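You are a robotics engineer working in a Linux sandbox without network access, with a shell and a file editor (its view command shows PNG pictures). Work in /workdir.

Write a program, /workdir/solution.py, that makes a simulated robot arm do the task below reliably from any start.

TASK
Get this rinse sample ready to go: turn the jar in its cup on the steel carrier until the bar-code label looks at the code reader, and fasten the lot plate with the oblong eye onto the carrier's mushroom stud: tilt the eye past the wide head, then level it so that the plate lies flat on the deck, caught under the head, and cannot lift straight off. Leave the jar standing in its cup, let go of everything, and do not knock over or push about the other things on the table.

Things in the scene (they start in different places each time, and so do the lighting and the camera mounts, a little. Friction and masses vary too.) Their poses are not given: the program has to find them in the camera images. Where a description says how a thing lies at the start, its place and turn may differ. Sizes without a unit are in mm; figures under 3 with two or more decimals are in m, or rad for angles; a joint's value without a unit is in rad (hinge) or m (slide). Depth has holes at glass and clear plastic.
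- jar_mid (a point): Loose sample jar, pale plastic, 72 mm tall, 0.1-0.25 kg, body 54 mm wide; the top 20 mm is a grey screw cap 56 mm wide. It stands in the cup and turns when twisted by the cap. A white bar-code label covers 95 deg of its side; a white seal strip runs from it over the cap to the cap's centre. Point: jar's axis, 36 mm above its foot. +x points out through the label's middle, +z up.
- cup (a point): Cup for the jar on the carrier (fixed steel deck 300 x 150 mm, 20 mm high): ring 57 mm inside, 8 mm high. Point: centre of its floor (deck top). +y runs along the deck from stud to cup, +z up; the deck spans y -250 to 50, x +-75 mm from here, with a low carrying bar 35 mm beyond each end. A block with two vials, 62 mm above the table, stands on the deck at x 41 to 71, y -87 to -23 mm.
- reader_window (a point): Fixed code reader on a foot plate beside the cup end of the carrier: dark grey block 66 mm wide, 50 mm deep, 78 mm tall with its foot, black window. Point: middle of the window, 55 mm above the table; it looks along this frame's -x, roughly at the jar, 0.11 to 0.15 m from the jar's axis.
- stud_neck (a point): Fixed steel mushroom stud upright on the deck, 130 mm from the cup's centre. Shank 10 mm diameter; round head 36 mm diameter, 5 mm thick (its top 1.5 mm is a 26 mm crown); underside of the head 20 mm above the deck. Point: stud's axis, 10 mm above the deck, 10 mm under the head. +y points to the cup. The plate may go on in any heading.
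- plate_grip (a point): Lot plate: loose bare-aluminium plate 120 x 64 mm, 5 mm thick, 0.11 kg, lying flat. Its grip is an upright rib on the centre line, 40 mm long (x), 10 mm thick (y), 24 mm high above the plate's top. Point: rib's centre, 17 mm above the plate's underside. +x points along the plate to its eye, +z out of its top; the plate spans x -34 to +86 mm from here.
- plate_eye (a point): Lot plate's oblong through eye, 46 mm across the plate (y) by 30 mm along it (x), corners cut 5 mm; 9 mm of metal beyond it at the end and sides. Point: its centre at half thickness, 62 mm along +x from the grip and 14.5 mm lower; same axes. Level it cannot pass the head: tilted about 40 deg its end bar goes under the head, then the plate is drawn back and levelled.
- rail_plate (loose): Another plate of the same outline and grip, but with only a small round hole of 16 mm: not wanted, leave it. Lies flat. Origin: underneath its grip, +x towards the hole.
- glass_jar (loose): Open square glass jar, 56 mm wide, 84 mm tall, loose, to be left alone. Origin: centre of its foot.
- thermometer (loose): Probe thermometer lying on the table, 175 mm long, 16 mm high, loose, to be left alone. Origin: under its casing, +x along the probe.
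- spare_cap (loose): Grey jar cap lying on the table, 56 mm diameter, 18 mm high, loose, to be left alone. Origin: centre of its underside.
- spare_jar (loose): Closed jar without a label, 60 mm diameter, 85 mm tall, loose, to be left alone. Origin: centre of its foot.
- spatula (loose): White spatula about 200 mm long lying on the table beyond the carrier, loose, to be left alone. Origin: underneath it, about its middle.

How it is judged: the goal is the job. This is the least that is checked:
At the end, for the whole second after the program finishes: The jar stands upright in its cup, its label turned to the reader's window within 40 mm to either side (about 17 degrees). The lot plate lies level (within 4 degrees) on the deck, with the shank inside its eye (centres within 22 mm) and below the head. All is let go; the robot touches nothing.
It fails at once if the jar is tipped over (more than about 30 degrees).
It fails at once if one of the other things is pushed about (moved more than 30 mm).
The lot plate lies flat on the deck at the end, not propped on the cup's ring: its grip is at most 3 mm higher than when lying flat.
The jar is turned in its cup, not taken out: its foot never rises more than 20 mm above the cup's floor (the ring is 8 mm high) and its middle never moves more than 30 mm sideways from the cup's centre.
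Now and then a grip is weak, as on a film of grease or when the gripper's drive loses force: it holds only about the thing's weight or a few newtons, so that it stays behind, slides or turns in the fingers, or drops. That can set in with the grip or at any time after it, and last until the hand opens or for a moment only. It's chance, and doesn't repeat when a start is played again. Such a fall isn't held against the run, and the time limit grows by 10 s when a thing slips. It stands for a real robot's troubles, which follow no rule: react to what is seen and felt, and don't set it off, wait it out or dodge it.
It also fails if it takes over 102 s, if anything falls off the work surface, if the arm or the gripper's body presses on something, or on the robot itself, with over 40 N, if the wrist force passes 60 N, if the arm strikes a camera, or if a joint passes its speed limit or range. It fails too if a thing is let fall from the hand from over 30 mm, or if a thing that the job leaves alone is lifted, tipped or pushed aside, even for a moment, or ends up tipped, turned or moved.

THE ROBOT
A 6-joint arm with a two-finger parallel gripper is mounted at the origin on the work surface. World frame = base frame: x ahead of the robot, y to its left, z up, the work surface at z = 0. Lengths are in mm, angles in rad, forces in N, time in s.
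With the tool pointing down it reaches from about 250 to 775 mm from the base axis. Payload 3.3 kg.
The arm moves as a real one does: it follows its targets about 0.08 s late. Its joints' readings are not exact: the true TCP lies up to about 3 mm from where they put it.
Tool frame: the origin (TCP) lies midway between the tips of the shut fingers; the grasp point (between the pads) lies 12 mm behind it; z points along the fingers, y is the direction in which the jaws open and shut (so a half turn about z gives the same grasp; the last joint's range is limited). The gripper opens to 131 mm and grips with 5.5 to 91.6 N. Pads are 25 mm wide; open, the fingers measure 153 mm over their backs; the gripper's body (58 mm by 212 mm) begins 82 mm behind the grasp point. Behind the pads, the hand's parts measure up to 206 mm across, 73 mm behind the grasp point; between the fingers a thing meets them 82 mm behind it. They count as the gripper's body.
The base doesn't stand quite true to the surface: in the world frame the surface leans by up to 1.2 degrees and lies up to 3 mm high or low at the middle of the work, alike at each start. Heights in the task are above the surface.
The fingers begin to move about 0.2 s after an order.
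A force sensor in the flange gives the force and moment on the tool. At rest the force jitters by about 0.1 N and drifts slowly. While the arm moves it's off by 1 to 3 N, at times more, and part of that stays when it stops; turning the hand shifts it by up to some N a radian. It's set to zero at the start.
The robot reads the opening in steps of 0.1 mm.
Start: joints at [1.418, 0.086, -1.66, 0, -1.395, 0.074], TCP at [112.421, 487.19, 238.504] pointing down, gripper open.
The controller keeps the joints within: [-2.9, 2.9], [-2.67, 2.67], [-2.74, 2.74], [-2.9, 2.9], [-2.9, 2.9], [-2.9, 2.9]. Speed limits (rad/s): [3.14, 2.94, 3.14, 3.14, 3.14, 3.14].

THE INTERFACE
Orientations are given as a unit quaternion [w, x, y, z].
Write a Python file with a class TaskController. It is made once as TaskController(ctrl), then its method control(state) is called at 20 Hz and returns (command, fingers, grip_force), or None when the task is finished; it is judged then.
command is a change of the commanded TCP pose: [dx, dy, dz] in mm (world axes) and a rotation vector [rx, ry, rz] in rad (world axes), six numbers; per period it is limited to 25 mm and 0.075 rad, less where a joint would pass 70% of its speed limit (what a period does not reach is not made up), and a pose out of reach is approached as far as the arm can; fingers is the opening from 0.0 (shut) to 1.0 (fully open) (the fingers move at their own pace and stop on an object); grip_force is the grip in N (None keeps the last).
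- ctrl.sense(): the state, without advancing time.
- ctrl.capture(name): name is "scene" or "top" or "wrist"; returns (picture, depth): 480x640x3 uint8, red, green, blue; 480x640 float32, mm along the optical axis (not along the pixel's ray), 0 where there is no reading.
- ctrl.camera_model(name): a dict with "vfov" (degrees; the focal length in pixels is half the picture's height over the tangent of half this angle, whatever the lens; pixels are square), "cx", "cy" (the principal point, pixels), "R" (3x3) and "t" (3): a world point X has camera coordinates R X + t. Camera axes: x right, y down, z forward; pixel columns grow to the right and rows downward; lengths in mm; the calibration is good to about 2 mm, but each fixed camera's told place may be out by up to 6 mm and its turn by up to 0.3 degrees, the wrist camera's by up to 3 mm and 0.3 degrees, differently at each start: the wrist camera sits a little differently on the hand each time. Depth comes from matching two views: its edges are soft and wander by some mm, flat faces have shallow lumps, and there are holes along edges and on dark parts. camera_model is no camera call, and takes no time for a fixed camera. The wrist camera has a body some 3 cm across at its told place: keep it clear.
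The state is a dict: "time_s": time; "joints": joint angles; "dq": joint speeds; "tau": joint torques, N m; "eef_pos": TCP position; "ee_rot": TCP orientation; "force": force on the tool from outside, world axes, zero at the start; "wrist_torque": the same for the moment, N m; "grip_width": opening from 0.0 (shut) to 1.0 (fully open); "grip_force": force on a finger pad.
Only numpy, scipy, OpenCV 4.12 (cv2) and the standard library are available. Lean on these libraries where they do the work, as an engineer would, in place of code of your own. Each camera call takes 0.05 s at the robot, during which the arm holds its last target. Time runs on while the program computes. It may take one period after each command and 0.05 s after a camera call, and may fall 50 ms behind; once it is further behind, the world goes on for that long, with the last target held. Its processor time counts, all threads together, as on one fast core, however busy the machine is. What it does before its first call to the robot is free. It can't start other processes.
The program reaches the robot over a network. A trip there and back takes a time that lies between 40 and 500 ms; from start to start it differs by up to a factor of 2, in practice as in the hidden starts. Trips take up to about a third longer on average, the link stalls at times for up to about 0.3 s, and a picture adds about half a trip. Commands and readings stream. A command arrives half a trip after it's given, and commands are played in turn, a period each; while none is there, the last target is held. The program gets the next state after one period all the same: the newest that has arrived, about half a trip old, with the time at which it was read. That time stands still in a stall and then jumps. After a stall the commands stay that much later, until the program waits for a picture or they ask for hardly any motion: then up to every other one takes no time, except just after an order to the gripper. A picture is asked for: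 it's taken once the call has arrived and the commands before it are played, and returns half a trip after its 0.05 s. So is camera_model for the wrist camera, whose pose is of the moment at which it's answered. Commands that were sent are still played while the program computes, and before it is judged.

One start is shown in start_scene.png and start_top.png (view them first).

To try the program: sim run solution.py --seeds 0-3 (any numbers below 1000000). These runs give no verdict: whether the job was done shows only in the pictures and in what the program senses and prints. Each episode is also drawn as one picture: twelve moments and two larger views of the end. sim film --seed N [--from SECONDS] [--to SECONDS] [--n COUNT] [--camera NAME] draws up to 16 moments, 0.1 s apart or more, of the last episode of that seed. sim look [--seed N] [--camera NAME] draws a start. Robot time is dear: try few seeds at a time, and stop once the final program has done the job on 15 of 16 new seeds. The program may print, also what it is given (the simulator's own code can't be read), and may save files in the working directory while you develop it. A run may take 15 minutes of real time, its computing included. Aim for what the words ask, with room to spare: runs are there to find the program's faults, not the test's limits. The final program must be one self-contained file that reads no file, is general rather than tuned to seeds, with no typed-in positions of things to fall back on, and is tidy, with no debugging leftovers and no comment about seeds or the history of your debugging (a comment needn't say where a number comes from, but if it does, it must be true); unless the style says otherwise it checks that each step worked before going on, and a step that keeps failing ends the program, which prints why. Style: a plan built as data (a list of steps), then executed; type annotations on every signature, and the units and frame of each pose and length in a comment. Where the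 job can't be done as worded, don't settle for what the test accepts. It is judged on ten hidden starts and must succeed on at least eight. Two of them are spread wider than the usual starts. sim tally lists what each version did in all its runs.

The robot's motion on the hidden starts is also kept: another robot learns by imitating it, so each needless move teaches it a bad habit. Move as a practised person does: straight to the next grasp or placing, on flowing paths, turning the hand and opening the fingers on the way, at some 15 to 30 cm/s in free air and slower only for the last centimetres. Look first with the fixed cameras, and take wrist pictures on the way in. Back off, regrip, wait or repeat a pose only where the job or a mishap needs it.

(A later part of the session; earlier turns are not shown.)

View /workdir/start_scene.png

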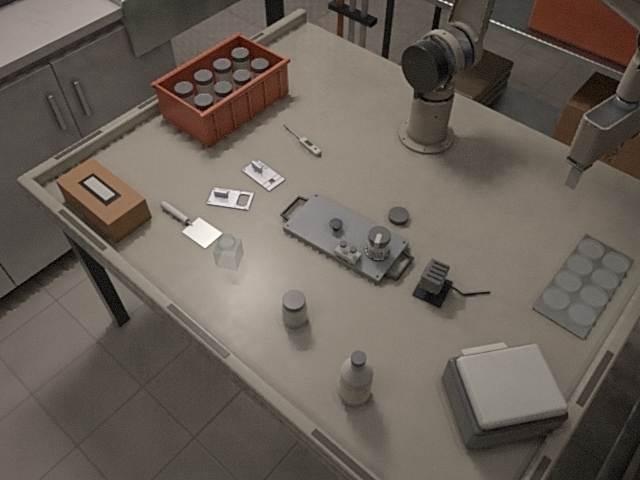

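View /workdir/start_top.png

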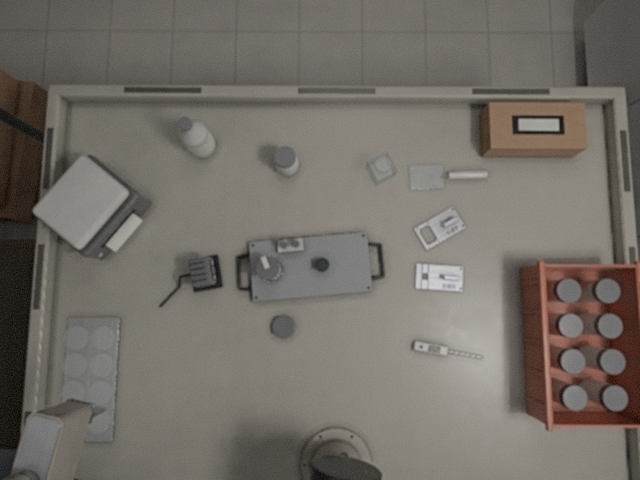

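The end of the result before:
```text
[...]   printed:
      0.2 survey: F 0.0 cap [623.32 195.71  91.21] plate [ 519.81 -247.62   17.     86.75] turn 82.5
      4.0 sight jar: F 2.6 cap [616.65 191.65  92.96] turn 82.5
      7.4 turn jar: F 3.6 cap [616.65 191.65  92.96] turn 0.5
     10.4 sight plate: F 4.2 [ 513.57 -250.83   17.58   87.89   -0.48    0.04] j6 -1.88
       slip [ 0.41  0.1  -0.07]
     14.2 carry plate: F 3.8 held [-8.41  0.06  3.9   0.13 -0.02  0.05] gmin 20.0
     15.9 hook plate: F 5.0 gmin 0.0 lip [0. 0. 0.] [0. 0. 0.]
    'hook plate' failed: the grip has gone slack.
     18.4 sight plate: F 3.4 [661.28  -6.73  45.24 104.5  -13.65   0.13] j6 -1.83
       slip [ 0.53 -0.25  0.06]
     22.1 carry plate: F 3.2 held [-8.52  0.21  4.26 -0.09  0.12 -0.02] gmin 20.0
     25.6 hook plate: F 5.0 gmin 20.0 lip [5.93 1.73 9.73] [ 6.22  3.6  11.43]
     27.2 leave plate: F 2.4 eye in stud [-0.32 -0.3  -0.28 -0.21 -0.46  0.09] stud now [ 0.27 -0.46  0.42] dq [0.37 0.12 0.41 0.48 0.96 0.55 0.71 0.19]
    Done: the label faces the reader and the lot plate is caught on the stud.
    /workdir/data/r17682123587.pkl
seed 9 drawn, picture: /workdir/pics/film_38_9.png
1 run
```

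```bash
cd /workdir; sed -n '1,90p' solution.py; awk 'length>100{print FILENAME": "FNR}' solution.py; grep -n -i 'dbg\|seed\|open(' solution.py; python3 - <<'E'
import ast,re
s=open('solution.py').read();t=ast.parse(s)
for n in ast.walk(t):
    if isinstance(n,ast.FunctionDef):
        if n.returns is None or any(a.annotation is None and a.arg!='self' for a in n.args.args): print('unannotated',n.name)
        if len(re.findall(r'\b'+n.name+r'\b',s))<2: print('unused',n.name)
for c in re.findall(r'^([A-Z_]+) =',s,re.M):
    if len(re.findall(r'\b'+c+r'\b',s))<2: print('unused',c)
E
wc -l solution.py; sim run solution.py --seeds 100-103
```

```text
"""Turn the sample jar's label to the code reader and hook the lot plate on the stud.

Units: mm, rad, N and s throughout.  Frames:
  world  the robot's base frame, in which the interface speaks.
  table  the world, leaned and shifted so that z = 0 is the work surface.
         Every point and pose is in this frame unless its comment names another.
  hand   origin at the TCP, x towards the wrist camera, z up the fingers.
  plate  origin at the grip rib's centre, x towards the eye, z out of the top.
  stud   origin on the deck on the stud's axis, x towards the cup, z up.
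A Pose is a 4x4 matrix.  Coords are a pose as [x, y, z, yaw, pitch, roll]; their
yaw is not wrapped, so it tells the last joint's turn; positive pitch is nose down.
"""
from __future__ import annotations

from collections.abc import Callable, Iterator, Sequence
from contextlib import suppress
from typing import Any, NamedTuple

import cv2
import numpy as np
from scipy import ndimage
from scipy.optimize import least_squares
from scipy.spatial.transform import Rotation

Array = np.ndarray
Pose = np.ndarray
Coords = np.ndarray
Command = tuple[Array, float, float]
Motion = Iterator[Command]

# The things (mm).
DECK_SIZE = (150.0, 300.0)
DECK_HEIGHT = 20.0          # above the table
CAP_TOP = 92.0              # above the table
CAP_RADIUS = 28.0
STRIP_WIDTH = 12.0
READER_HEIGHT = 78.0        # above the table
READER_HALF_DEPTH = 25.0
STUD_TO_CUP = 130.0
HEAD_RADIUS = 18.0
HEAD_UNDERSIDE = 20.0       # stud frame z
HEAD_TOP = 25.0             # stud frame z
RIB_WIDTH = 10.0
RIB_TOP = 12.0              # plate frame z
PLATE_TOP = -12.0           # plate frame z
PLATE_BOTTOM = -17.0        # plate frame z
EYE_CENTRE = np.array([62.0, 0.0, -14.5])       # plate frame
EYE_LIP = np.array([77.0, 0.0, PLATE_BOTTOM])   # plate frame: the end bar's inner lower edge
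EYE_HEEL = np.array([47.0, 0.0, PLATE_BOTTOM])  # plate frame: the lower edge facing the lip
PLATE_OUTLINE = np.array([(-34, -32), (86, -32), (86, 32), (-34, 32)], float)  # plate frame x, y
EYE_OUTLINE = np.array([(47, -18), (47, 18), (52, 23), (72, 23),               # plate frame x, y
                        (77, 18), (77, -18), (72, -23), (52, -23)], float)

# The robot.
PERIOD = 0.05               # s
FULL_OPENING = 131.0        # mm
TOOL_IN_HAND = np.diag([1.0, -1.0, -1.0, 1.0])  # pose of the tool frame; its own inverse
FINGER_SIDE = 11.9          # mm, hand frame x of the finger faces turned to the camera
PAD_END = 49.3              # mm, hand frame z of the pads' upper ends
WRIST_RANGE = 2.8           # rad, the part of the last joint's range that is used
BODY_CENTRE = np.array([0.0, 0.0, 154.0])       # mm, hand frame: the gripper's body
BODY_HALF_SIZE = np.array([29.0, 106.0, 60.0])  # mm, hand frame
CAMERA_RADIUS = 20.0        # mm, the wrist camera's body

# The handling.
GRIP_FORCE = 20.0           # N; light, so that a snagged plate gives in the fingers
FREE_SPEED = 280.0          # mm/s
NEAR_SPEED = 150.0          # mm/s
CRUISE_HEIGHT = 120.0       # mm, TCP above the table: clears the jars
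CARRY_HEIGHT = 70.0         # mm, plate above the table: a drooping nose clears the low things
SIGHT_HEIGHT = 50.0         # mm above a grasp, where the wrist picture is taken
CAP_GRIP_DEPTH = 17.0       # mm, TCP below the cap's top
CAP_OPENING = 80.0          # mm
RIB_GRIP = (8.0, 0.0, -4.0)  # mm, plate frame: the TCP, near the centre of mass
RIB_OPENING = 36.0          # mm
HOOKING_LEAN = np.radians(14)   # the most at which the wrist camera still clears the jar
LABEL_TOLERANCE = np.radians(5)
MAX_FAILURES = 5            # of any one step


class StepFailed(Exception):
    """A step's check found that it has not worked."""


# ---------------------------------------------------------------- geometry

def make_pose(rotation: Array, position: Sequence[float] | Array) -> Pose:
    pose = np.eye(4)
    pose[:3, :3], pose[:3, 3] = rotation, position
    return pose
unused control
992 solution.py
seed 100: ran (20.97 s, 0.13 s of it while the program computed)
  peaks (forces smoothed over 0.04 s; joint_speed as a share of its limit): {'wrist_N': 6.05, 'joint_speed': 0.42}
  printed:
    Done: the label faces the reader and the lot plate is caught on the stud.
seed 101: ran (21.22 s, 0.13 s of it while the program computed)
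  peaks (forces smoothed over 0.04 s; joint_speed as a share of its limit): {'wrist_N': 3.8, 'joint_speed': 0.46}
  printed:
    Done: the label faces the reader and the lot plate is caught on the stud.
seed 102: ran (22.29 s, 0.07 s of it while the program computed)
  peaks (forces smoothed over 0.04 s; joint_speed as a share of its limit): {'wrist_N': 7.88, 'joint_speed': 0.46}
  printed:
    Done: the label faces the reader and the lot plate is caught on the stud.
seed 103: ran (22.12 s, 0.08 s of it while the program computed)
  peaks (forces smoothed over 0.04 s; joint_speed as a share of its limit): {'wrist_N': 3.69, 'joint_speed': 0.42}
  printed:
    Done: the label faces the reader and the lot plate is caught on the stud.
seed 100 drawn, picture: /workdir/pics/film_42_100.png
seed 101 drawn, picture: /workdir/pics/film_42_101.png
seed 102 drawn, picture: /workdir/pics/film_42_102.png
seed 103 drawn, picture: /workdir/pics/film_42_103.png
4 run
```

```bash
cd /workdir; sim run solution.py --seeds 104-109 | grep -v 'printed'
```

View /workdir/pics/film_42_102.png

```text
seed 104: ran (22.02 s, 0.08 s of it while the program computed)
  peaks (forces smoothed over 0.04 s; joint_speed as a share of its limit): {'wrist_N': 3.28, 'joint_speed': 0.47}
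    Done: the label faces the reader and the lot plate is caught on the stud.
seed 105: ran (22.39 s, 0.15 s of it while the program computed)
  peaks (forces smoothed over 0.04 s; joint_speed as a share of its limit): {'wrist_N': 5.93, 'joint_speed': 0.42}
    Done: the label faces the reader and the lot plate is caught on the stud.
seed 106: ran (20.3 s, 0.13 s of it while the program computed)
  peaks (forces smoothed over 0.04 s; joint_speed as a share of its limit): {'wrist_N': 2.96, 'joint_speed': 0.42}
    Done: the label faces the reader and the lot plate is caught on the stud.
seed 107: ran (21.03 s, 0.07 s of it while the program computed)
  peaks (forces smoothed over 0.04 s; joint_speed as a share of its limit): {'wrist_N': 6.52, 'joint_speed': 0.41}
    Done: the label faces the reader and the lot plate is caught on the stud.
seed 108: ran (20.21 s, 0.07 s of it while the program computed)
  peaks (forces smoothed over 0.04 s; joint_speed as a share of its limit): {'wrist_N': 5.68, 'joint_speed': 0.42}
    Done: the label faces the reader and the lot plate is caught on the stud.
seed 109: ran (22.89 s, 0.05 s of it while the program computed)
  peaks (forces smoothed over 0.04 s; joint_speed as a share of its limit): {'wrist_N': 11.06, 'joint_speed': 0.5}
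    Done: the label faces the reader and the lot plate is caught on the stud.
seed 104 drawn, picture: /workdir/pics/film_48_104.png
seed 105 drawn, picture: /workdir/pics/film_48_105.png
seed 106 drawn, picture: /workdir/pics/film_48_106.png
seed 107 drawn, picture: /workdir/pics/film_48_107.png
seed 108 drawn, picture: /workdir/pics/film_48_108.png
seed 109 drawn, picture: /workdir/pics/film_48_109.png
6 run
```

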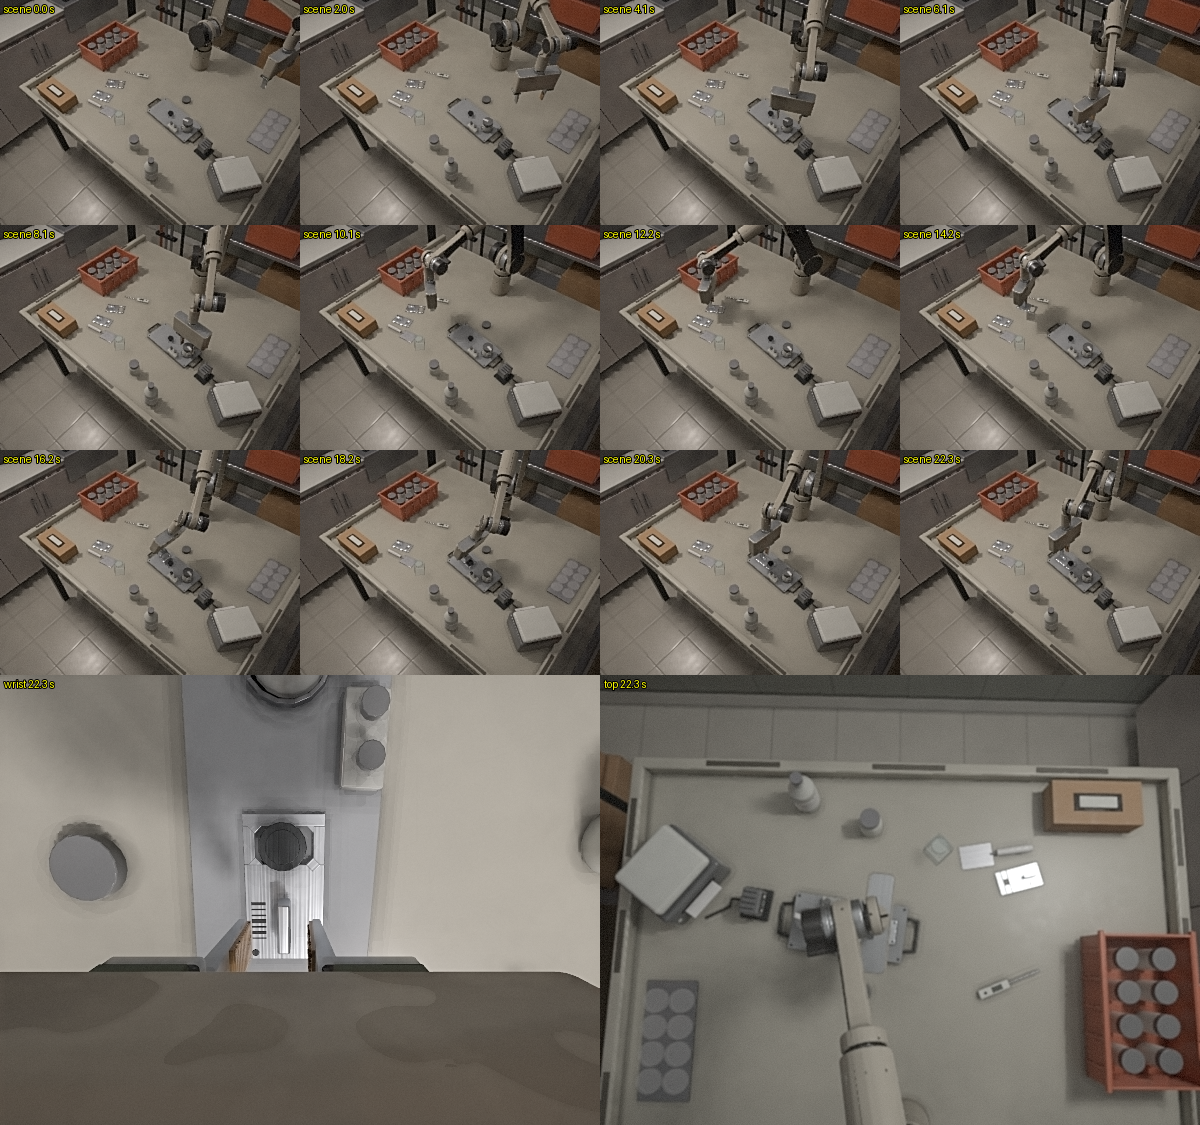

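```bash
cd /workdir; sim run solution.py --seeds 110-115 | grep -v 'printed'; for s in $(seq 100 115); do sim film --seed $s --from 0 --to 12 --n 2 --camera top; done > parts.txt; head -3 parts.txt; python3 -c "
import cv2;print(cv2.imread(open('parts.txt').read().split()[1]).shape)"
```

```text
seed 110: ran (21.82 s, 0.08 s of it while the program computed)
  peaks (forces smoothed over 0.04 s; joint_speed as a share of its limit): {'wrist_N': 3.21, 'joint_speed': 0.47}
    Done: the label faces the reader and the lot plate is caught on the stud.
seed 111: ran (21.32 s, 0.09 s of it while the program computed)
  peaks (forces smoothed over 0.04 s; joint_speed as a share of its limit): {'wrist_N': 4.18, 'joint_speed': 0.41}
    Done: the label faces the reader and the lot plate is caught on the stud.
seed 112: ran (21.77 s, 0.12 s of it while the program computed)
  peaks (forces smoothed over 0.04 s; joint_speed as a share of its limit): {'wrist_N': 3.16, 'joint_speed': 0.42}
    Done: the label faces the reader and the lot plate is caught on the stud.
seed 113: ran (19.97 s, 0.08 s of it while the program computed)
  peaks (forces smoothed over 0.04 s; joint_speed as a share of its limit): {'wrist_N': 3.67, 'joint_speed': 0.42}
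    Done: the label faces the reader and the lot plate is caught on the stud.
seed 114: ran (22.04 s, 0.07 s of it while the program computed)
  peaks (forces smoothed over 0.04 s; joint_speed as a share of its limit): {'wrist_N': 2.97, 'joint_speed': 0.55}
    Done: the label faces the reader and the lot plate is caught on the stud.
seed 115: ran (21.98 s, 0.05 s of it while the program computed)
  peaks (forces smoothed over 0.04 s; joint_speed as a share of its limit): {'wrist_N': 2.84, 'joint_speed': 0.54}
    Done: the label faces the reader and the lot plate is caught on the stud.
seed 110 drawn, picture: /workdir/pics/film_54_110.png
seed 111 drawn, picture: /workdir/pics/film_54_111.png
seed 112 drawn, picture: /workdir/pics/film_54_112.png
seed 113 drawn, picture: /workdir/pics/film_54_113.png
seed 114 drawn, picture: /workdir/pics/film_54_114.png
seed 115 drawn, picture: /workdir/pics/film_54_115.png
6 run
picture: /workdir/pics/part_4_100.png
picture: /workdir/pics/part_5_101.png
picture: /workdir/pics/part_6_102.png
(450, 1200, 3)
```

```bash
cd /workdir; python3 - <<'E'
import cv2,glob,numpy as np
P=open('parts.txt').read().split()[1::2];A=[];B=[]
for s,p in zip(range(100,116),P):
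    t=cv2.imread(p); f=cv2.imread(glob.glob(f'pics/film_*_{s}.png')[0])
    a=np.hstack([cv2.resize(t[170:330,700:930],(400,278),interpolation=cv2.INTER_CUBIC),cv2.resize(f[790:975,215:365],(225,278))])
    A.append(cv2.putText(a,str(s),(5,20),0,.6,(0,0,255),2))
    g0=cv2.cvtColor(t[:,:600],6);g1=cv2.cvtColor(f[675:,600:],6); B.append(np.dstack([g0,g0,g1])[90:380,70:550])
A+=[A[0]*0]*2
cv2.imwrite('m.png',np.vstack([np.hstack(A[i:i+3]) for i in range(0,18,3)]))
cv2.imwrite('m2.png',np.vstack([np.hstack(B[i:i+4]) for i in range(0,16,4)]))
E
sim tally
```

View /workdir/m.png

View /workdir/m2.png

```text
versions 1-9: 26 runs
version 10, dbgf_11.py: 1 runs, on seeds 11; peak wrist force 60 N, highest fall 0 mm, largest shift of a thing to be left alone 0 mm
version 11, dbg.py: 2 runs, on seeds 10-11; peak wrist force 10 N, highest fall 0 mm, largest shift of a thing to be left alone 0 mm
version 12, dbgf_3.py: 1 runs, on seeds 3; peak wrist force 34 N, highest fall 6 mm, largest shift of a thing to be left alone 0 mm
version 13, dbgf_2.py: 1 runs, on seeds 2; peak wrist force 4 N, highest fall 34 mm, largest shift of a thing to be left alone 0 mm
version 14, dbgf_4.py: 1 runs, on seeds 4; peak wrist force 3 N, highest fall 47 mm, largest shift of a thing to be left alone 0 mm
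version 15, dbgf_7.py: 1 runs, on seeds 7; peak wrist force 62 N, highest fall 31 mm, largest shift of a thing to be left alone 0 mm
version 16, dbgf_0.py: 1 runs, on seeds 0; peak wrist force 6 N, highest fall 48 mm, largest shift of a thing to be left alone 0 mm
version 17, dbg.py: 1 runs, on seeds 11; peak wrist force 8 N, highest fall 0 mm, largest shift of a thing to be left alone 0 mm
version 18, dbgf_7.py: 1 runs, on seeds 7; peak wrist force 6 N, highest fall 29 mm, largest shift of a thing to be left alone 0 mm
version 19, dbgf_5.py: 1 runs, on seeds 5; peak wrist force 3 N, highest fall 20 mm, largest shift of a thing to be left alone 0 mm
version 20, dbgf_9.py: 1 runs, on seeds 9; peak wrist force 4 N, highest fall 21 mm, largest shift of a thing to be left alone 0 mm
version 21, solution.py as it stands: 16 runs, on seeds 100-115; peak wrist force 11 N, highest fall 0 mm, largest shift of a thing to be left alone 0 mm
```

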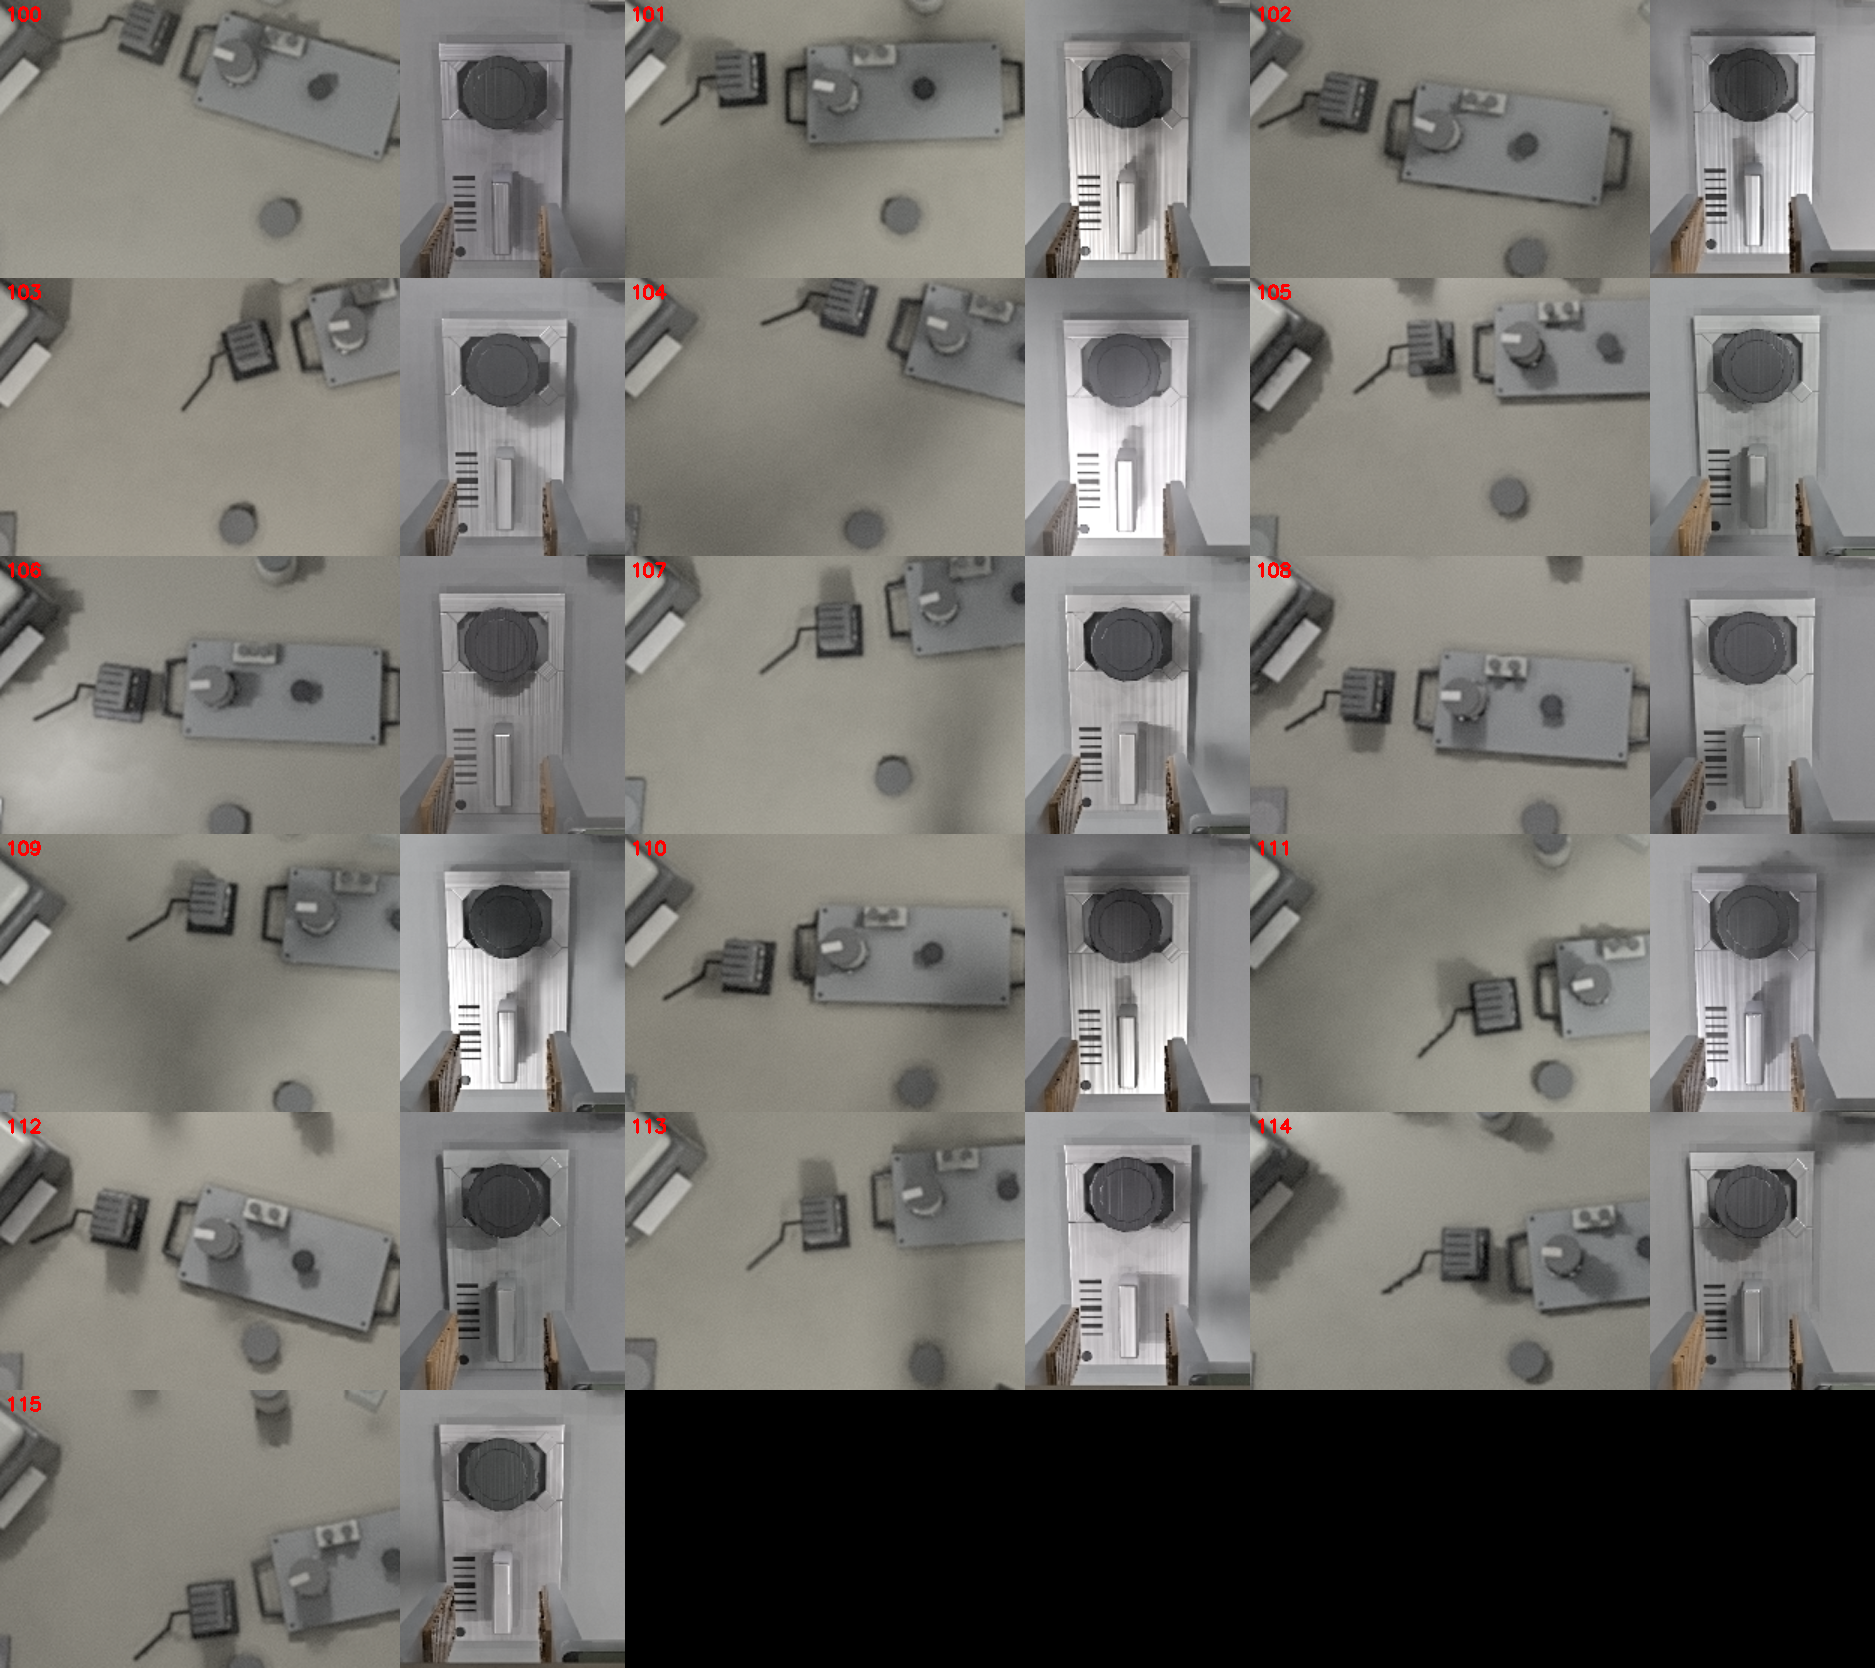

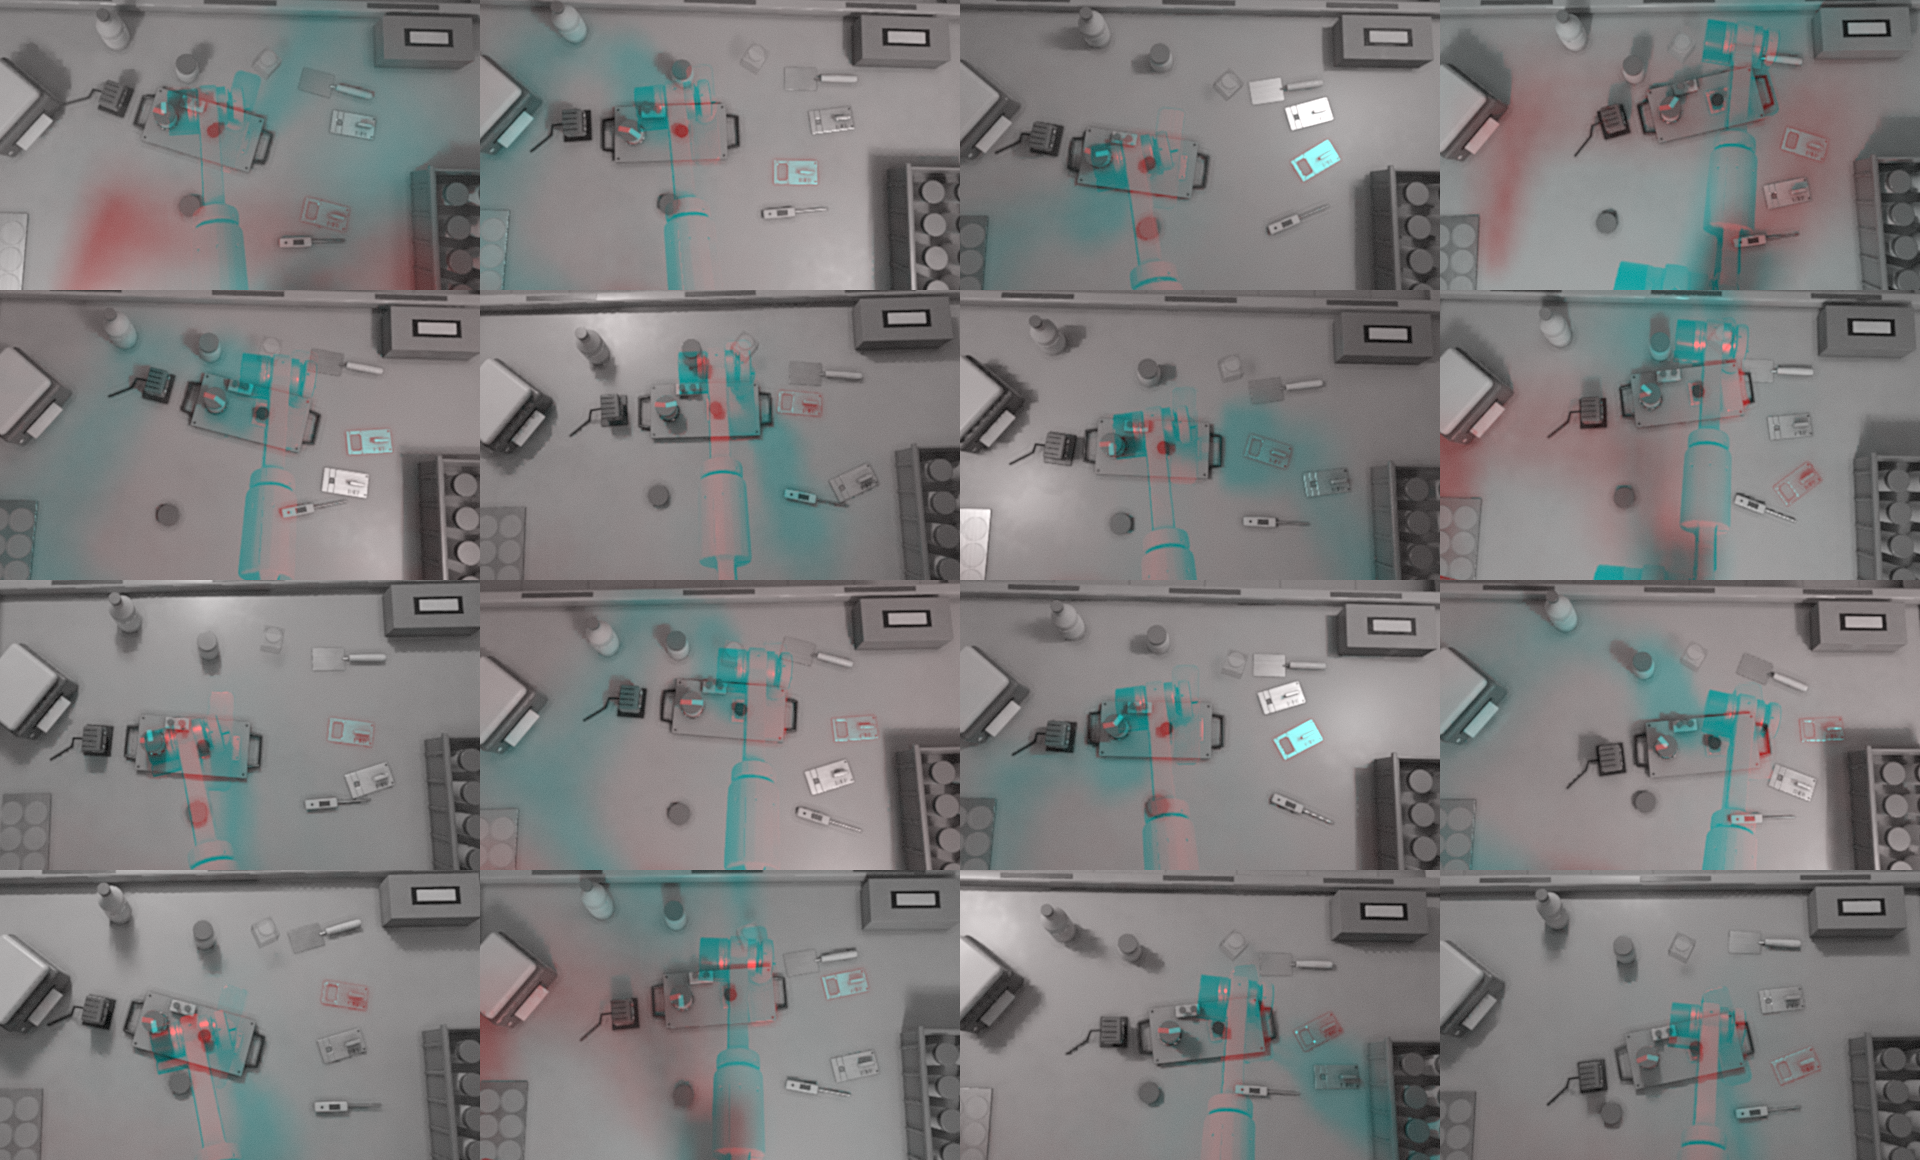

